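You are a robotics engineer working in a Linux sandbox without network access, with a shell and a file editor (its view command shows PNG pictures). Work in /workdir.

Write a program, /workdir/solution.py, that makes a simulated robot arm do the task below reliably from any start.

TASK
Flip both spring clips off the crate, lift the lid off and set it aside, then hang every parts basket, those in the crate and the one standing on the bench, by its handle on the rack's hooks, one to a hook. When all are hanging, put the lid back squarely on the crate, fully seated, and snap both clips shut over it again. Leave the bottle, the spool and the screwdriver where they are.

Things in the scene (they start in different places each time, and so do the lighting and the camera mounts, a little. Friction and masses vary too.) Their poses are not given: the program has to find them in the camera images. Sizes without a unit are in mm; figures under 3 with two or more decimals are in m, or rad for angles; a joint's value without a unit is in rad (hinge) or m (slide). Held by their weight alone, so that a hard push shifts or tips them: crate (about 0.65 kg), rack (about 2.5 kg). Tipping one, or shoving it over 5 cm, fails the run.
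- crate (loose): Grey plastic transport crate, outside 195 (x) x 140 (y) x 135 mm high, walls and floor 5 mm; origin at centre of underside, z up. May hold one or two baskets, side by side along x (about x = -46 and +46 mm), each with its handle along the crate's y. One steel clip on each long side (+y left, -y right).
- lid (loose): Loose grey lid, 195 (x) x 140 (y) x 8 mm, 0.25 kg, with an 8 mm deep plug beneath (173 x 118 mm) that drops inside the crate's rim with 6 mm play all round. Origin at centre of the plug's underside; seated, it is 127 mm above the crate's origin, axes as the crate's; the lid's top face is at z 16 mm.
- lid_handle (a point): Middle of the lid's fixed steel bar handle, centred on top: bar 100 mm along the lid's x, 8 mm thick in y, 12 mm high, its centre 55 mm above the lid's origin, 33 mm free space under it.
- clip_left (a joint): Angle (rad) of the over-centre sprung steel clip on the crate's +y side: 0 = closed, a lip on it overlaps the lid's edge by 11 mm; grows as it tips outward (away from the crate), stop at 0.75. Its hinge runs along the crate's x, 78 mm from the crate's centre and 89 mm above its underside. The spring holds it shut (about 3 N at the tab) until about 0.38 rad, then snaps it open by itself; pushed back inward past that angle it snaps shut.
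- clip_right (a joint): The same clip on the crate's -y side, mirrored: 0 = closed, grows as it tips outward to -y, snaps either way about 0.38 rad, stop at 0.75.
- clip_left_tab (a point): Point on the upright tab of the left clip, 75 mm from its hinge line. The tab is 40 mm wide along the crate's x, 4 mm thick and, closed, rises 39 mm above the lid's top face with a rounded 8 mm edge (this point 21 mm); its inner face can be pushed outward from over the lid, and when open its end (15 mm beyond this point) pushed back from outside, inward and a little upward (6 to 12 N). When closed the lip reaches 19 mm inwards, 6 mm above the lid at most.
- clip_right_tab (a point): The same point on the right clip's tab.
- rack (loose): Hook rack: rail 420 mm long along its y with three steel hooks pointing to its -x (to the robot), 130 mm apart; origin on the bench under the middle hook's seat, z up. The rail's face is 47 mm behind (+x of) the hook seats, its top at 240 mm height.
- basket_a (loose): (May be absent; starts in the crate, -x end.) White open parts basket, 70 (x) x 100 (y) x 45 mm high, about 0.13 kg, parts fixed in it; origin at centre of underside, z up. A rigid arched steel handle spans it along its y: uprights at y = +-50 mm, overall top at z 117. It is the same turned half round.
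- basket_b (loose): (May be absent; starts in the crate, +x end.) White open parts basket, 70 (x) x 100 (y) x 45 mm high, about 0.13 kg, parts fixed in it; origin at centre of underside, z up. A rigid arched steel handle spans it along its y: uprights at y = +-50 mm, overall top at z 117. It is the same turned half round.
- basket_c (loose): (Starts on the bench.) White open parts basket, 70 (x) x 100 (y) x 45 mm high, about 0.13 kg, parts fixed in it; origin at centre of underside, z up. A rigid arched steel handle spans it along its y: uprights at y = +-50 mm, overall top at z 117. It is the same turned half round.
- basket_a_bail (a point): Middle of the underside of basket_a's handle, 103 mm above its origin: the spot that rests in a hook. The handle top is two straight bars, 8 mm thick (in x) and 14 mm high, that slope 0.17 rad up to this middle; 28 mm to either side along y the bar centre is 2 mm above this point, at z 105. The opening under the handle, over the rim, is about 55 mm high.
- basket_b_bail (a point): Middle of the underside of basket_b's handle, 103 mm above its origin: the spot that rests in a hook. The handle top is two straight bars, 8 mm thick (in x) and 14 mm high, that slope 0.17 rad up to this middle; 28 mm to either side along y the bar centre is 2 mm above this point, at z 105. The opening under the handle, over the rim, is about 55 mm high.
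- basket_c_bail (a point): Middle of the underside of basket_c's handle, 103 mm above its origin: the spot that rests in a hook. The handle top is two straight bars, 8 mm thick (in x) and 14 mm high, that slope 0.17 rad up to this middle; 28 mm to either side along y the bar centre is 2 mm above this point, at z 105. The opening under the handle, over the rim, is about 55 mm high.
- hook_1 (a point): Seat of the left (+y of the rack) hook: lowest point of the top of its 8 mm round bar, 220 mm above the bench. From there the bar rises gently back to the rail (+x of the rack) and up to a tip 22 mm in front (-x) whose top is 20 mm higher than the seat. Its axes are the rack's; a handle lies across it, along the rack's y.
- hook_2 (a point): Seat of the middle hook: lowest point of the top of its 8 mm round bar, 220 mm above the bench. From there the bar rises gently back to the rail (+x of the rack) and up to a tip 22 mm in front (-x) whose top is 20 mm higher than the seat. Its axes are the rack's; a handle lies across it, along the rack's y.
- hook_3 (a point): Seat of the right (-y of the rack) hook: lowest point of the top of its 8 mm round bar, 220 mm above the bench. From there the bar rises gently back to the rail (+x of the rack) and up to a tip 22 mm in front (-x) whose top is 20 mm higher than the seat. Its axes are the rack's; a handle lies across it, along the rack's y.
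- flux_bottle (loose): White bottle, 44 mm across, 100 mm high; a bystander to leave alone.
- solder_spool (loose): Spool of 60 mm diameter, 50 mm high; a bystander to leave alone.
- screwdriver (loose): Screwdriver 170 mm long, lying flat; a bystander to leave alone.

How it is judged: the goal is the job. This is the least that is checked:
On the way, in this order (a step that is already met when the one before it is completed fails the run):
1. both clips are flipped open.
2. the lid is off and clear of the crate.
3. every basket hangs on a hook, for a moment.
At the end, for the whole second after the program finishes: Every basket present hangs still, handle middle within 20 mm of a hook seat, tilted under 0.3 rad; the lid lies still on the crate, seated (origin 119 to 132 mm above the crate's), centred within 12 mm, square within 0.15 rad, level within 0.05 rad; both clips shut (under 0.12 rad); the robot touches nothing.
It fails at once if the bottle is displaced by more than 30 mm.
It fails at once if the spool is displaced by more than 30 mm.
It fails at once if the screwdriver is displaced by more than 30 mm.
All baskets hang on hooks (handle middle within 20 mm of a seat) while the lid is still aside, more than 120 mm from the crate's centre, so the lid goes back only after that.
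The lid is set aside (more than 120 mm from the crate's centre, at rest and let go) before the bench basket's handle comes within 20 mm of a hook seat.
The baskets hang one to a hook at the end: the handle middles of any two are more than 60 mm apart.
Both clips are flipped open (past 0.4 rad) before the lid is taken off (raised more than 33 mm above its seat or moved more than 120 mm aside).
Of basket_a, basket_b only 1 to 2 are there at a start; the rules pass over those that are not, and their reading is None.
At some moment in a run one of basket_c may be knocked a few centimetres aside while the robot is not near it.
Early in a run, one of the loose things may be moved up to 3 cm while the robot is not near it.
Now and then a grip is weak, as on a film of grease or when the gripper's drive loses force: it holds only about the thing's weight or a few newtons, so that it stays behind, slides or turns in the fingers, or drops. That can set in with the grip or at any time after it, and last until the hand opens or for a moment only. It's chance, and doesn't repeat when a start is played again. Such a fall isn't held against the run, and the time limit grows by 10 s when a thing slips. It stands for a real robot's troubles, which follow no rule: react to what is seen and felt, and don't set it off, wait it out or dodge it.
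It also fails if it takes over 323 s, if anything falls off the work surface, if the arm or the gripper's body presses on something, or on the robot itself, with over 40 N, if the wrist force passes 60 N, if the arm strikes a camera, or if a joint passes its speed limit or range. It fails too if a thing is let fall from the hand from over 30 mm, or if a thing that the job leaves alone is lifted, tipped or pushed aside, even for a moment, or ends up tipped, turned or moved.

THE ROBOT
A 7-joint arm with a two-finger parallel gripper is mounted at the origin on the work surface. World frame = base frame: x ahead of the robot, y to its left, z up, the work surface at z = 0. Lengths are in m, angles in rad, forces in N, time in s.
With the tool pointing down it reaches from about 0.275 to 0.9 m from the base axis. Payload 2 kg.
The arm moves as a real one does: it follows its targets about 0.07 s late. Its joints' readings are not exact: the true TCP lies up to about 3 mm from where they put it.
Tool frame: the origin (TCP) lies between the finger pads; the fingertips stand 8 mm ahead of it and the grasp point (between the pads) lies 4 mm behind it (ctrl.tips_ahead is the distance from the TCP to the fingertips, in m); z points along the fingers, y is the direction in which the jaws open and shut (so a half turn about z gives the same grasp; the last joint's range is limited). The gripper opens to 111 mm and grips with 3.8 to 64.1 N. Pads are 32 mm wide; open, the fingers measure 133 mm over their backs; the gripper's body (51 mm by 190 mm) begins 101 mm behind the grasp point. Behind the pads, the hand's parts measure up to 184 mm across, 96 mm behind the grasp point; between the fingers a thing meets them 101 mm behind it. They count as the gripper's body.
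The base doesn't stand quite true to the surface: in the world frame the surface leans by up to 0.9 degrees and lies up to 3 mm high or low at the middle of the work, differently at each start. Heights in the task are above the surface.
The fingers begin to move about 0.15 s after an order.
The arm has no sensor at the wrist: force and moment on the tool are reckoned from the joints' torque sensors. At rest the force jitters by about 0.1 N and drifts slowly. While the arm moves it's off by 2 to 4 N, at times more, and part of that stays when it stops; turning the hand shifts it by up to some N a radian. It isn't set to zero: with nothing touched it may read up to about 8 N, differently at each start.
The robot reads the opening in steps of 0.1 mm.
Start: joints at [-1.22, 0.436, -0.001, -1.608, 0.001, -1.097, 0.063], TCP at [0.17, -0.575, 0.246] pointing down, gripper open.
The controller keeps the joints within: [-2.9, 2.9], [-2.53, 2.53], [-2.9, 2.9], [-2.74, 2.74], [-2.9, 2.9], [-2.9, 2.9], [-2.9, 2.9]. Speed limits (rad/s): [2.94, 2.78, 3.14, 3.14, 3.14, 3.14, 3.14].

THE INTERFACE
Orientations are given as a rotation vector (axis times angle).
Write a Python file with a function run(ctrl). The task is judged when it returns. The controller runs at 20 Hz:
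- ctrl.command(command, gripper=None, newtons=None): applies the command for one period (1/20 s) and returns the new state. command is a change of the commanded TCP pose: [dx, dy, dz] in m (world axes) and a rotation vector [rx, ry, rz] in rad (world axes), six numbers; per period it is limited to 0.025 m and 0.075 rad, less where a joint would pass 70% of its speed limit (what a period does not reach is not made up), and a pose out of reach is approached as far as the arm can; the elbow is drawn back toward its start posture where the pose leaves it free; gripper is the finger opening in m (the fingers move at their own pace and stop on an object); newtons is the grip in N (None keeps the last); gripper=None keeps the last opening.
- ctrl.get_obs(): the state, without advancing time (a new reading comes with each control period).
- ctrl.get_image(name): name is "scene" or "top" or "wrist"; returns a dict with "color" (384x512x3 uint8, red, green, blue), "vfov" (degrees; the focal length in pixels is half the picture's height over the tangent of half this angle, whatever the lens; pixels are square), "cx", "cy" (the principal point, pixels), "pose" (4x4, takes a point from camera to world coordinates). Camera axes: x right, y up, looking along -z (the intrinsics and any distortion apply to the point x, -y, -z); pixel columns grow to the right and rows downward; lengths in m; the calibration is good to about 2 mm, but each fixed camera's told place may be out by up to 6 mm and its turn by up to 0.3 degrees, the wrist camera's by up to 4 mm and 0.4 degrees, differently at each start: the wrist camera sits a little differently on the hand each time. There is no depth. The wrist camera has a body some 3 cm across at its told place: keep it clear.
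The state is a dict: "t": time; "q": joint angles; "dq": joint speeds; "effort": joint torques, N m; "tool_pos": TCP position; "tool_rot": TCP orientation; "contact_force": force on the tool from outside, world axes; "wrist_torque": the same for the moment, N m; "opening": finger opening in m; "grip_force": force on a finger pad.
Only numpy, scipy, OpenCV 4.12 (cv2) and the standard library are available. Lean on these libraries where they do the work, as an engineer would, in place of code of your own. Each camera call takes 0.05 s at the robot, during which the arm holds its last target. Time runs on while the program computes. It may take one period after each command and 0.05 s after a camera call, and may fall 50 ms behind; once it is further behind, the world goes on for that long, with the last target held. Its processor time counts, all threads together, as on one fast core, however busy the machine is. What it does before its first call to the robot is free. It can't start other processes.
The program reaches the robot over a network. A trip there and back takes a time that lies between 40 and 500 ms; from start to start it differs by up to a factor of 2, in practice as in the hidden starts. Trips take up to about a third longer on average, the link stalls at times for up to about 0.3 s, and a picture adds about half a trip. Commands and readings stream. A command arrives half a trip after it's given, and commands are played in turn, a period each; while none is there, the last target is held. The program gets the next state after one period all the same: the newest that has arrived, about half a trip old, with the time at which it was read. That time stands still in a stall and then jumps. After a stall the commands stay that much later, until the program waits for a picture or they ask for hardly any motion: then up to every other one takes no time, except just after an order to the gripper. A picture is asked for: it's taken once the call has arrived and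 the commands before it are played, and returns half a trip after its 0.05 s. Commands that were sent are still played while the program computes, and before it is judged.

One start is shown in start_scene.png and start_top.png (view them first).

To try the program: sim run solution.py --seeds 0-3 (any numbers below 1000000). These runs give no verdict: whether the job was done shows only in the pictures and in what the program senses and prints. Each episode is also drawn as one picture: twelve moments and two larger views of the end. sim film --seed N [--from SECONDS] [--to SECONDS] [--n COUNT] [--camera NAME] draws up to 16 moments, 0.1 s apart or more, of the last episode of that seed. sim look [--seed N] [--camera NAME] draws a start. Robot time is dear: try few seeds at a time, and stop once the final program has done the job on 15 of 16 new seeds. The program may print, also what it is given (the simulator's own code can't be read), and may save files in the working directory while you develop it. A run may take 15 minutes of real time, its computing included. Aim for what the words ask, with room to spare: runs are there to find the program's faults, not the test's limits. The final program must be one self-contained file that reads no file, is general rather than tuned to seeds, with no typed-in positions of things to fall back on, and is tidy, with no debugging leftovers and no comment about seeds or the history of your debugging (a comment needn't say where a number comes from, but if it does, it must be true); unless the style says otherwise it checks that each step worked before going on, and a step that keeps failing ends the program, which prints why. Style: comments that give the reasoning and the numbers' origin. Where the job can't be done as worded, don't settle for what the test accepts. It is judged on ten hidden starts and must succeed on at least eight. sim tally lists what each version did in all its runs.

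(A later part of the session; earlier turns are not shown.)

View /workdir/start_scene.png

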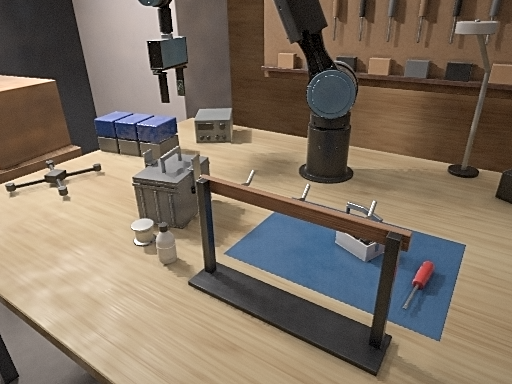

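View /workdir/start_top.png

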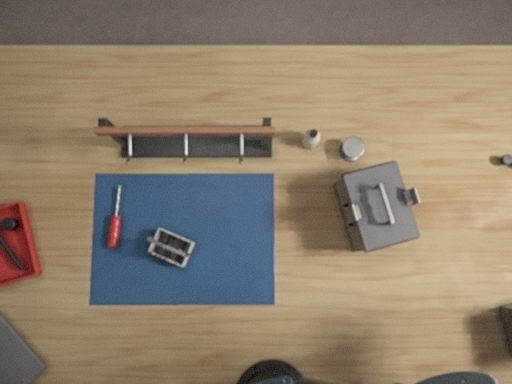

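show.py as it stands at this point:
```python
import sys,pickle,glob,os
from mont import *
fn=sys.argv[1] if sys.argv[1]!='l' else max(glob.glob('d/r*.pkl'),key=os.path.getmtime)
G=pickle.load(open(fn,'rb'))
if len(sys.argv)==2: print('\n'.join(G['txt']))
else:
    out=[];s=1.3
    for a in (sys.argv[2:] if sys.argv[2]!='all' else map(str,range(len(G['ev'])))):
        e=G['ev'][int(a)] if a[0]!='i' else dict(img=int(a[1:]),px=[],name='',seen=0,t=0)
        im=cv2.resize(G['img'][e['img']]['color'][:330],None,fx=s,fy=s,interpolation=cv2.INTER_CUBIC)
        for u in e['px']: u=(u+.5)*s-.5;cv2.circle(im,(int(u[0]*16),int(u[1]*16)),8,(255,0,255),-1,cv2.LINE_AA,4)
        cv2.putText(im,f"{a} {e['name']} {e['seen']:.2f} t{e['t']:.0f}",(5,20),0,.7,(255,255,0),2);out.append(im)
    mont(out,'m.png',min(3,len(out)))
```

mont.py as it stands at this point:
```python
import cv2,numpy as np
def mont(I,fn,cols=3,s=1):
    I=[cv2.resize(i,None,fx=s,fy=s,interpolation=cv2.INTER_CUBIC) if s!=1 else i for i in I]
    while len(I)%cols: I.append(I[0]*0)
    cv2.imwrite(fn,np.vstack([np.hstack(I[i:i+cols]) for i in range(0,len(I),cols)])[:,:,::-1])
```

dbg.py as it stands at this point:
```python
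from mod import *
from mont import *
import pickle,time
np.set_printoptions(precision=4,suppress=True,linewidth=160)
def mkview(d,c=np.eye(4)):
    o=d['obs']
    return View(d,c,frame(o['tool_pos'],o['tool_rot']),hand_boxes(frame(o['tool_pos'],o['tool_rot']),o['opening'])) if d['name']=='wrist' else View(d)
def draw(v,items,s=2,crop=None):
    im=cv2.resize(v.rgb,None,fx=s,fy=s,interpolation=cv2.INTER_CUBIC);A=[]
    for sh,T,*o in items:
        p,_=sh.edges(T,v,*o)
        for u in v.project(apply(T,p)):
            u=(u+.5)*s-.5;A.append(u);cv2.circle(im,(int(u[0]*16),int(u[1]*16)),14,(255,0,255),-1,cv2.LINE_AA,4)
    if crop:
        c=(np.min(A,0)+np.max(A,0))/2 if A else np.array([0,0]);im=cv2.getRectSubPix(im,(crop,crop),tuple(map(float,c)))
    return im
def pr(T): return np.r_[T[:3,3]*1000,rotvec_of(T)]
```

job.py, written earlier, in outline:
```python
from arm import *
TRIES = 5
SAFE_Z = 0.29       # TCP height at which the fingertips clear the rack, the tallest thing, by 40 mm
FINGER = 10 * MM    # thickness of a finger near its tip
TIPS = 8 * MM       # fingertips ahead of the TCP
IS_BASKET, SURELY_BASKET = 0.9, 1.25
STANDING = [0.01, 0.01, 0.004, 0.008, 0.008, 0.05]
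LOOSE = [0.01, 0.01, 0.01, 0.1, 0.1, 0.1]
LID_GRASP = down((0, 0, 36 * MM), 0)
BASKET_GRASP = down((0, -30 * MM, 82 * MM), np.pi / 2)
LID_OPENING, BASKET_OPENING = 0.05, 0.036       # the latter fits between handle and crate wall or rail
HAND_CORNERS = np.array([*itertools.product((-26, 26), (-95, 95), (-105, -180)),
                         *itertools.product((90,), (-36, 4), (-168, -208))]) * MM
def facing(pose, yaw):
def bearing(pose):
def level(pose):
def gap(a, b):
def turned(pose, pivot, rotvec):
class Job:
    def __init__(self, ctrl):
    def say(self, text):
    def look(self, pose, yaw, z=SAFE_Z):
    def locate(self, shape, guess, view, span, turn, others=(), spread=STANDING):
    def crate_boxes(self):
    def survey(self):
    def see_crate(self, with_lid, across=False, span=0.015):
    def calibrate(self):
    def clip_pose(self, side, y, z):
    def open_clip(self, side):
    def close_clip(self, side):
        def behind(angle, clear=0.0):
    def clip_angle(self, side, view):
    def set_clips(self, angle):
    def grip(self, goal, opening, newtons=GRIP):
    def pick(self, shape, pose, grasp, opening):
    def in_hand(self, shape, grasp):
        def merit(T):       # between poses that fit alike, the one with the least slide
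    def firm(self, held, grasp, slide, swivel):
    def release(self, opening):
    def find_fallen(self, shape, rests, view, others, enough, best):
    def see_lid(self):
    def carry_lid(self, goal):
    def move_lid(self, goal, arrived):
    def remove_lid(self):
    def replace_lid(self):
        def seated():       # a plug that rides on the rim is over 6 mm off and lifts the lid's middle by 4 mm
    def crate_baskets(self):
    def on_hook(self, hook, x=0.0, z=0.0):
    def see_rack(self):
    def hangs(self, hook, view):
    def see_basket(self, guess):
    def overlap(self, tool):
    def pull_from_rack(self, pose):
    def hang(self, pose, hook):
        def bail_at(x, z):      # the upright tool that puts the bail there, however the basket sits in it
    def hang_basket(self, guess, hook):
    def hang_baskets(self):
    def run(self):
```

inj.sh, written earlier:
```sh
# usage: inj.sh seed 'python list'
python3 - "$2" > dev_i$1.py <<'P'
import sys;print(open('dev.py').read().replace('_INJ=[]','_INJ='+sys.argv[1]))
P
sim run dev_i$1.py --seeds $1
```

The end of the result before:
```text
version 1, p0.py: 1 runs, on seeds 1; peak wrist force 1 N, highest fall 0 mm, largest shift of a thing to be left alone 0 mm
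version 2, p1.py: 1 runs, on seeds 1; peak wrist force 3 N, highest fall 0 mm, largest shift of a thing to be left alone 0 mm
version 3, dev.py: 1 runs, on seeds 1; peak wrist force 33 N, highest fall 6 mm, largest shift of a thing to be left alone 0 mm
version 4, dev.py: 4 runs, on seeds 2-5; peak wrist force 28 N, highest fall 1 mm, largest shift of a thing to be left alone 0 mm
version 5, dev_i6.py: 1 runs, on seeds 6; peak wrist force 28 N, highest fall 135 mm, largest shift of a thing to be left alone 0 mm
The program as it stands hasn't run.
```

```bash
cd /workdir; pgrep -af "sim run"; 
bash inj.sh 7 '["p[1]>0 and p[0]>J.rack[0,3]-0.157 and p[2]>.2 and J.rack[1,3]<p[1] ", "J.crate[1,3]+0.02<p[1]<0.0 and p[2]>.25"]' > o7.txt &
bash inj.sh 8 '["J.crate[1,3]-0.05>p[1] and p[2]>.2", "p[1]>0 and p[0]>J.rack[0,3]-0.156 and p[2]>.2", "J.crate[1,3]+0.06<p[1]<0.0 and p[2]>.25"]' > o8.txt & wait; cat o7.txt o8.txt
```

```text
seed 7: ran (144.48 s, 31.94 s of it while the program computed)
  peaks (forces smoothed over 0.04 s; joint_speed as a share of its limit): {'wrist_N': 14.76, 'joint_speed': 0.7}
  printed:
      24.9 s  clips open
      42.8 s  lid set aside
      67.8 s  the basket slipped
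      72.5 s  a basket stands too near the rack
     106.5 s  basket on hook 1
     119.5 s  the basket slipped
    Stopped: a basket has fallen over
    log d/r2213867.pkl
seed 7 drawn, picture: /workdir/pics/film_10_7.png
1 run
seed 8: ran (57.44 s, 20.84 s of it while the program computed)
  peaks (forces smoothed over 0.04 s; joint_speed as a share of its limit): {'wrist_N': 3.98, 'joint_speed': 0.4}
  printed:
      25.1 s  clips open
      32.7 s  the lid slipped
    Stopped: the lid is not to be found lying handle up
    log d/r2213098.pkl
seed 8 drawn, picture: /workdir/pics/film_9_8.png
1 run
```

```bash
cd /workdir; python3 show.py d/r2213867.pkl | sed -n '18,200p'; python3 show.py d/r2213098.pkl | tail -n +11 | sort -k14 | tail -12; python3 - <<'E'
import pickle
from mont import *
A=pickle.load(open('d/r2213867.pkl','rb'))['img'];B=pickle.load(open('d/r2213098.pkl','rb'))['img']
mont([A[-1]['color'],B[-2]['color'],B[-1]['color']],'m.png',3,1.3)
E
sim film --seed 7 --from 66 --to 90 --n 12 --camera scene
```

View /workdir/m.png

View /workdir/pics/film_9_8.png

```text
  50.9 e9 i12 rack [586.831 171.601   1.973   0.004  -0.009  -0.072] score 0.00 seen 0.82 n 694
  55.4 e10 i13 basket [366.484 304.823   0.42    0.002  -0.004   0.595] score 0.71 seen 0.79 n 418
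  61.8 e11 i15 basket [365.734 305.708  18.423   0.032   0.005   0.6  ] score 1.41 seen 0.80 n 310
  61.8 held [-1.494 -0.2   -2.28  -0.005  0.032 -0.005] (7.0, 50.0)
  65.3 e12 i16 basket [424.908 181.852 154.134  -0.011  -0.004  -0.068] score 1.36 seen 0.74 n 297
  65.3 held [ 0.238 -0.254 -1.858 -0.005 -0.011 -0.004] (7.0, 50.0)
  66.8 INJECT [0.442 0.173 0.235]
  67.8 SAY the basket slipped
  70.3 e13 i17 basket [573.535 296.147 117.661  -0.007  -0.001  -0.098] score 0.23 seen 0.30 n 522
  70.3 hung [-20.293  -5.883  -1.803  -0.007  -0.001  -0.026] 0.021084699341771596 0.5285366
  72.1 e14 i18 basket [535.986 298.399   3.749   0.003  -0.001  -0.188] score 0.71 seen 0.89 n 534
  72.1 SAY a basket stands too near the rack
  88.5 e15 i22 basket [414.309 300.79    0.837   0.001  -0.     -0.174] score 0.70 seen 0.83 n 549
  94.8 e16 i24 basket [414.252 301.699  18.194   0.012  -0.003  -0.171] score 1.47 seen 0.82 n 301
  94.8 held [ 0.021 -0.182 -2.282 -0.002  0.013 -0.003] (7.0, 50.0)
  98.2 e17 i25 basket [424.746 182.652 154.424  -0.005  -0.002  -0.068] score 1.42 seen 0.79 n 297
  98.2 held [ 0.063 -0.125 -2.004 -0.002 -0.005 -0.003] (7.0, 50.0)
 106.1 e18 i26 basket [602.651 299.84  123.711   0.01   -0.028  -0.229] score 0.58 seen 0.83 n 510
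 106.1 hung [ 8.482 -0.106  4.247  0.011 -0.027 -0.157] 0.007081642182534703 1.4113183
 106.1 SAY basket on hook 1
 110.1 e19 i27 basket [ 436.877 -209.021    4.195    0.004   -0.005   -0.157] score 0.64 seen 0.86 n 520
 115.4 e20 i29 basket [ 436.63  -210.403   18.659    0.011   -0.003   -0.153] score 1.42 seen 0.86 n 297
 115.4 held [-1.897 -0.256  1.02  -0.002  0.012 -0.004] (7.0, 50.0)
 118.6 INJECT [ 0.431 -0.194  0.274]
 119.5 SAY the basket slipped
 121.6 e21 i30 basket [445.373  75.048   0.089  -0.      0.     -0.14 ] score 0.19 seen 0.30 n 641
 121.6 e22 i30 basket [438.326  31.454   0.433  -0.019  -0.011  -0.005] score 0.25 seen 0.37 n 533
 121.6 e23 i30 basket [437.969  23.394   3.937   0.022  -0.005  -0.09 ] score 0.29 seen 0.42 n 598
 121.6 e24 i30 basket [438.468  25.19    2.157   0.024  -0.005  -0.097] score 0.28 seen 0.41 n 604
 121.6 e25 i30 basket [439.621  30.27    1.506   0.039  -0.004  -0.112] score 0.29 seen 0.39 n 613
 121.6 e26 i30 basket [446.782  10.115  31.802  -2.186   0.123   2.167] score 0.35 seen 0.36 n 627
 121.6 e27 i30 basket [446.782  10.115  31.802  -2.186   0.123   2.167] score 0.35 seen 0.36 n 627
 121.6 e28 i30 basket [446.24    4.282  31.978  -2.172   0.086   2.148] score 0.35 seen 0.39 n 611
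 121.6 e29 i30 basket [358.779  27.834  38.002   0.01    1.567  -0.026] score 0.35 seen 0.29 n 659
 121.6 e30 i30 basket [357.663  -2.758  47.28    1.222   1.207   1.192] score 0.52 seen 0.50 n 563
 121.6 e31 i30 basket [357.957   4.144  48.666   1.237   1.194   1.185] score 0.50 seen 0.44 n 590
 121.6 e32 i30 basket [433.173 -35.101  50.523   0.071   2.17    2.179] score 0.47 seen 0.44 n 466
 121.6 e33 i30 basket [431.999 -36.131  47.977   0.099   2.154   2.176] score 0.46 seen 0.46 n 533
 121.6 fallen [357.663  -2.758  47.28    1.222   1.207   1.192] 1.0173409
  38.5 e17 i9 lid [ 468.627 -353.953  144.773    0.225    0.049    0.193] score 0.00 seen 0.34 n 242
  38.5 e20 i9 lid [ 466.737 -354.339  144.809    0.217    0.125    0.217] score 0.00 seen 0.34 n 243
  38.5 e32 i9 lid [ 458.635 -349.147  100.823   -0.805   -0.148    0.302] score 0.00 seen 0.34 n 271
  38.5 e6 i9 lid [ 494.891 -362.422   -6.807    0.011    0.007    0.464] score 0.00 seen 0.34 n 297
  38.5 e5 i9 lid [ 494.85  -362.654   -6.313    0.01     0.01     0.463] score 0.00 seen 0.34 n 298
  38.5 e27 i9 lid [ 484.45  -361.734  119.579    0.474    0.032    0.271] score 0.00 seen 0.35 n 295
  38.5 e24 i9 lid [ 456.494 -359.683  120.52    -0.494   -0.055    0.351] score 0.00 seen 0.35 n 301
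  38.5 e18 i9 lid [ 468.241 -354.009  144.756    0.223    0.058    0.196] score 0.00 seen 0.36 n 243
  38.5 e21 i9 lid [ 455.357 -359.533  119.397   -0.494   -0.039    0.337] score 0.00 seen 0.36 n 303
  38.5 e14 i9 lid [ 447.614 -350.228  142.137   -0.226    0.013    0.203] score 0.00 seen 0.38 n 343
  38.5 e22 i9 lid [ 454.734 -360.164  120.23    -0.494   -0.037    0.301] score 0.00 seen 0.39 n 314
  38.5 e12 i9 lid [ 513.086 -392.813  126.634    0.034   -0.003    0.457] score 0.00 seen 0.56 n 214
picture: /workdir/pics/part_0_7.png
```

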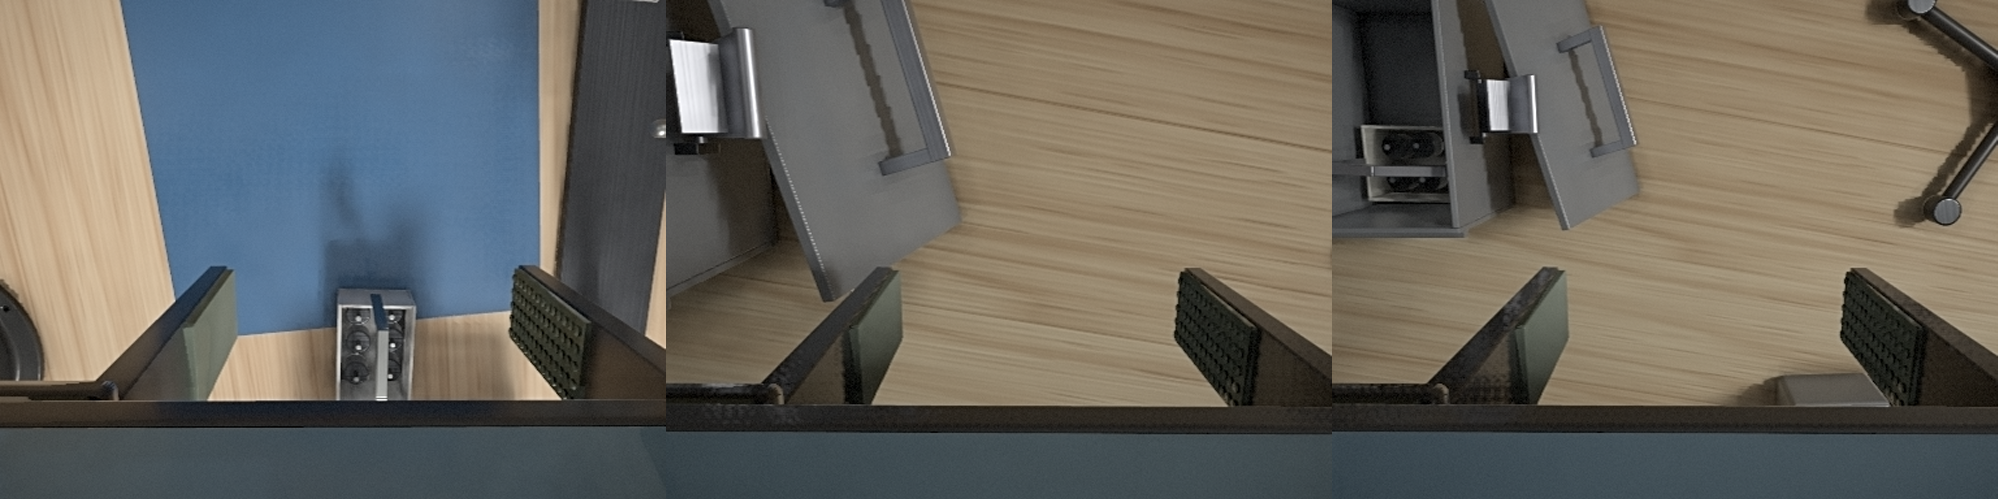

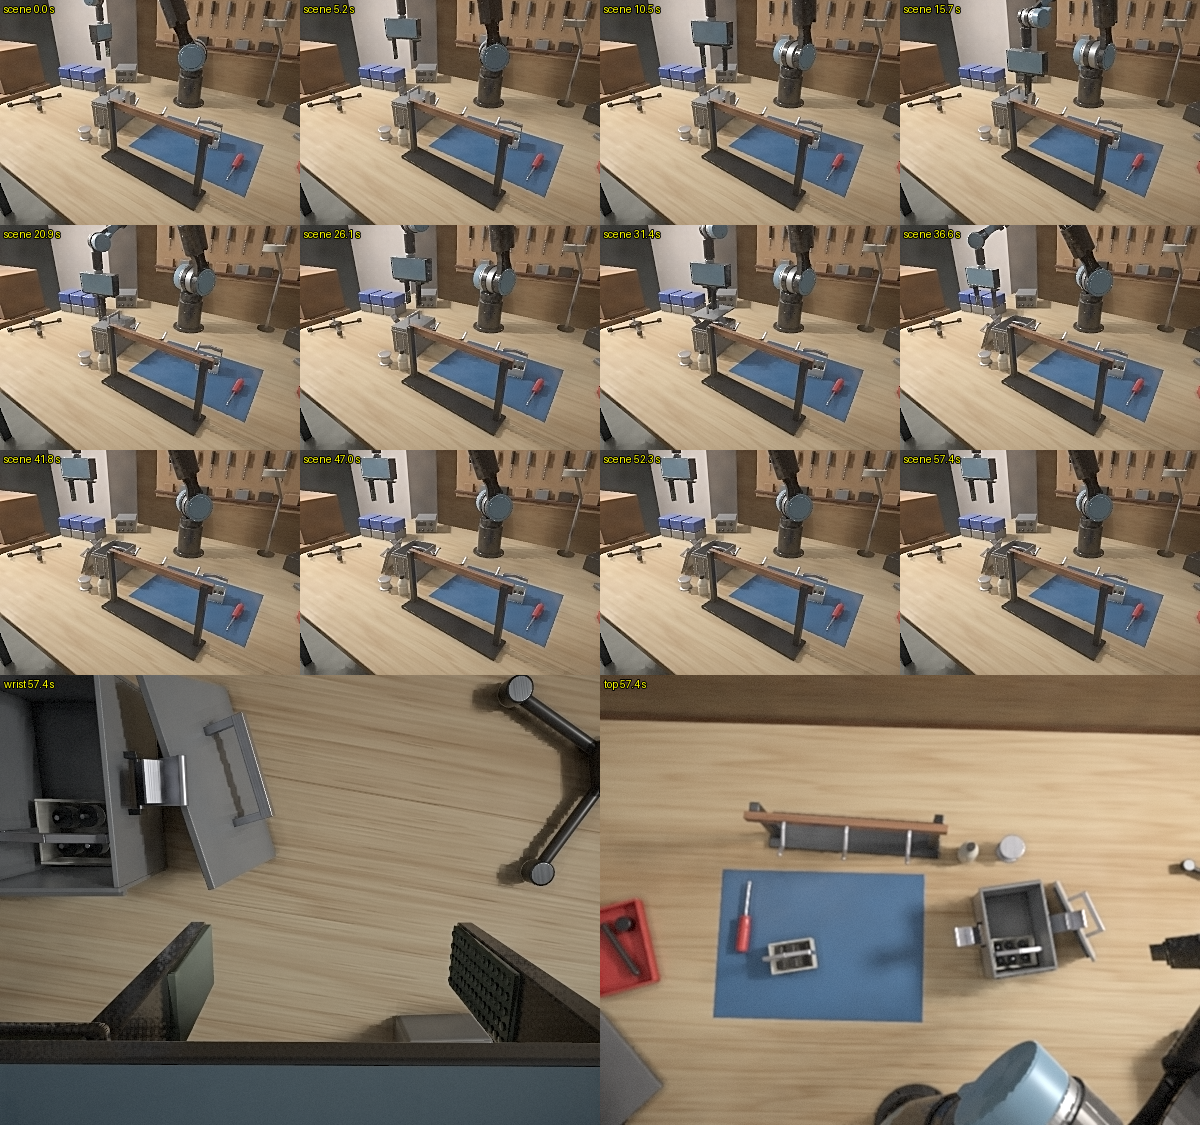

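View /workdir/pics/part_0_7.png

```bash
cd /workdir; cat > t9.py <<'E'
from dbg import *
from job import *
G=pickle.load(open('d/r2213098.pkl','rb'));I=G['img'];E=G['ev']
v=mkview(I[-1]);v.pose=E[-1]['cam'];o=E[-1]['others'];print(pr(E[2]['T']));out=[]
for tilt in(.3,.5,.7,.9,1.1,1.3):
    t=time.time();r=flat(.47,-.40,.07*np.sin(tilt),.17)@frame(rotvec=(tilt,0,0));p,s=sweep(LID,r,v,.08,.4,o,3)[0]
    p,_=search(LID,p,v,.005,.04,o);p=fit(LID,p,[v],LOOSE,o,reaches=(8,8,5,5,3,2,1.5));print(tilt,s,pr(p),tilt_of(p),support(LID,p,v,o),time.time()-t);out.append(draw(v,[(LID,p,o)],1.3))
mont(out,'m.png')
G=pickle.load(open('d/r2213867.pkl','rb'))
for c,o in G['st']:
    if np.abs(o['dq']).max()>1.6: print(round(o['t'],2),o['q'],o['dq'])
E
python3 t9.py
```

View /workdir/m.png

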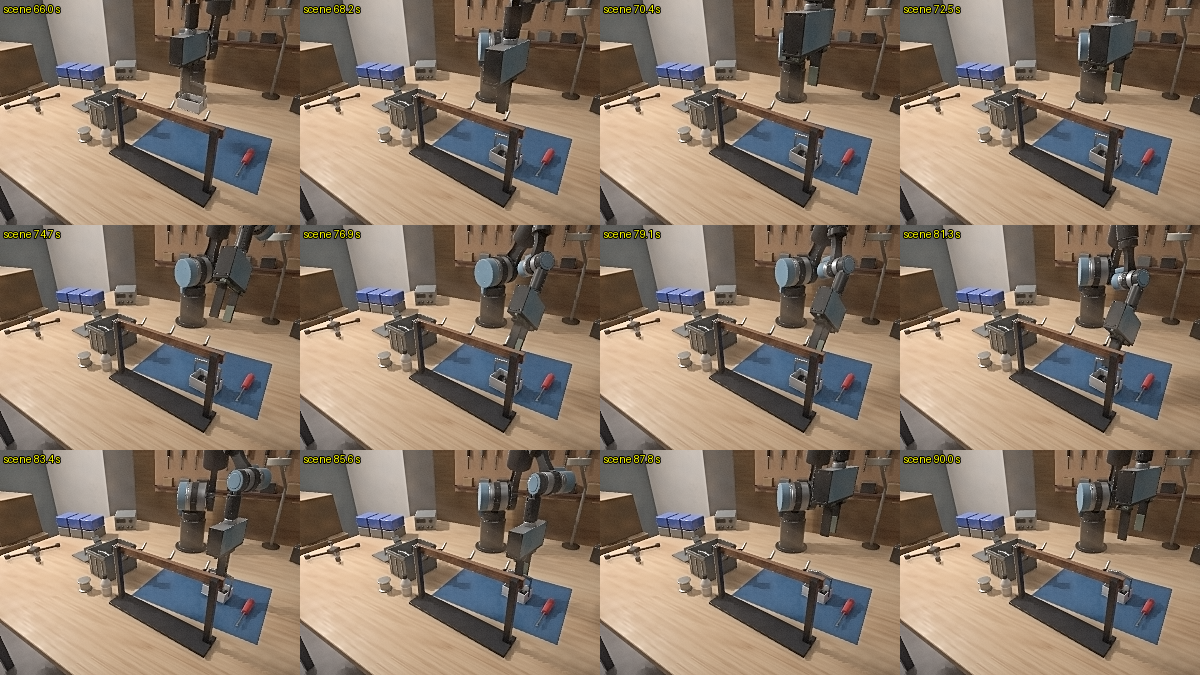

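```text
[ 462.1379 -208.1937   -0.2921    0.0057    0.0035    0.1766]
0.3 0.31325021386146545 [ 500.2268 -374.0586   25.4849    0.2694    0.0822    0.4559] 0.27922278807245027 0.6033898305084746 0.7102360725402832
0.5 0.26618990302085876 [ 494.9784 -370.0483   38.5789    0.416     0.1735    0.4548] 0.4467670858382017 0.5101351351351351 0.8160579204559326
0.7 0.2494231015443802 [ 498.1162 -364.81     44.5901    0.5853    0.1181    0.4602] 0.5916716393301233 0.40559440559440557 0.8847479820251465
0.9 0.2601233422756195 [ 483.4546 -338.3328   61.2306    0.9124    0.1758    0.4513] 0.9205875270247983 0.434640522875817 0.818223237991333
1.1 0.32728227972984314 [ 487.0231 -343.4589   59.2194    1.139     0.2673    0.4242] 1.1598025052377425 0.7846715328467153 0.8235392570495605
1.3 0.31958726048469543 [ 486.5243 -342.5819   62.021     1.1833    0.2698    0.4019] 1.2041043173653736 0.8772563176895307 0.8561515808105469
49.39 [-0.184   0.1826  0.1154 -1.7248 -0.0224 -1.2359 -0.916 ] [ 0.5478 -0.0719  0.0213  0.1462  0.0026 -0.214   1.6501]
49.44 [-0.1565  0.1794  0.117  -1.717  -0.0223 -1.2469 -0.8327] [ 0.5497 -0.0558  0.0405  0.1691  0.0007 -0.2237  1.6804]
49.64 [-0.0574  0.1749  0.127  -1.679  -0.022  -1.2895 -0.5204] [ 0.5069  0.      0.0546  0.2412 -0.0006 -0.2396  1.6717]
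49.69 [-0.0316  0.175   0.13   -1.6662 -0.022  -1.3014 -0.437 ] [ 0.5199  0.0093  0.0646  0.2683 -0.0066 -0.2374  1.6637]
49.73 [-0.0143  0.1755  0.1322 -1.657  -0.0224 -1.3093 -0.3818] [ 0.5185  0.0214  0.0668  0.2812 -0.0137 -0.2386  1.6419]
74.49 [ 0.7788  0.2876 -0.1104 -1.8282 -0.1977 -0.8319 -0.6485] [ 1.2441 -0.4681 -0.5618 -1.2248 -1.2016  1.2894  1.7739]
74.55 [ 0.8563  0.2626 -0.1459 -1.8992 -0.276  -0.7594 -0.5354] [ 1.395  -0.3785 -0.6462 -1.1935 -1.4687  1.1742  2.0748]
74.59 [ 0.9152  0.2487 -0.1735 -1.947  -0.3392 -0.7141 -0.4471] [ 1.4225 -0.2859 -0.6747 -1.0885 -1.5542  0.9922  2.1536]
74.63 [ 0.9739  0.2388 -0.2018 -1.9896 -0.4046 -0.6764 -0.3567] [ 1.3882 -0.1837 -0.6798 -0.9557 -1.5872  0.8167  2.1833]
74.66 [ 1.0082  0.235  -0.2188 -2.0126 -0.4445 -0.6571 -0.302 ] [ 1.3533 -0.1267 -0.6801 -0.881  -1.599   0.7292  2.1896]
74.73 [ 1.1056  0.2311 -0.2697 -2.0718 -0.5654 -0.611  -0.1374] [ 1.2472  0.0121 -0.6785 -0.7169 -1.6218  0.5105  2.1983]
74.8 [ 1.1865  0.234  -0.315  -2.1167 -0.6734 -0.5822  0.0092] [ 1.1855  0.076  -0.6782 -0.6356 -1.619   0.3588  2.1944]
74.84 [ 1.2352  0.238  -0.3431 -2.1423 -0.7401 -0.5691  0.0998] [ 1.1513  0.1152 -0.6702 -0.5926 -1.5814  0.2726  2.1519]
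74.88 [ 1.2819  0.2434 -0.3704 -2.1658 -0.8035 -0.5594  0.1852] [ 1.076   0.1429 -0.6274 -0.5269 -1.429   0.1864  1.9219]
76.15 [ 1.3774  0.6502 -0.7644 -2.1938 -1.469  -0.0636  0.9017] [ 0.3148  0.775  -1.0419  0.138  -2.0128  0.9045  1.9119]
76.17 [ 1.3833  0.6673 -0.7863 -2.1909 -1.5209 -0.0468  0.9487] [ 0.1434  0.5699 -0.6707  0.0958 -2.0499  0.4158  1.7176]
82.39 [ 0.541   0.4383  0.2407 -2.2878 -1.4779 -0.4709  0.733 ] [-0.0581 -0.1563  0.19    0.146   1.6204  0.194  -1.5225]
82.44 [ 0.5363  0.4304  0.2527 -2.2802 -1.3933 -0.4635  0.6545] [-0.1337 -0.1558  0.2932  0.1575  1.7466  0.1005 -1.6361]
82.47 [ 0.5307  0.4252  0.2638 -2.2748 -1.334  -0.4612  0.5995] [-0.1972 -0.1558  0.3688  0.1652  1.802   0.0339 -1.6846]
82.53 [ 0.5183  0.4175  0.285  -2.2663 -1.2427 -0.4613  0.5149] [-0.2971 -0.1507  0.4791  0.176   1.8344 -0.0327 -1.7178]
82.61 [ 0.4876  0.4057  0.3307 -2.2509 -1.0915 -0.472   0.3746] [-0.4311 -0.1313  0.6016  0.1941  1.7676 -0.2126 -1.6579]
82.65 [ 0.4687  0.4005  0.3562 -2.2426 -1.019  -0.482   0.3073] [-0.471  -0.1161  0.62    0.2032  1.6976 -0.2643 -1.5914]
82.69 [ 0.4486  0.396   0.3819 -2.2339 -0.9499 -0.494   0.2429] [-0.4899 -0.098   0.6092  0.2156  1.608  -0.3109 -1.5169]
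```

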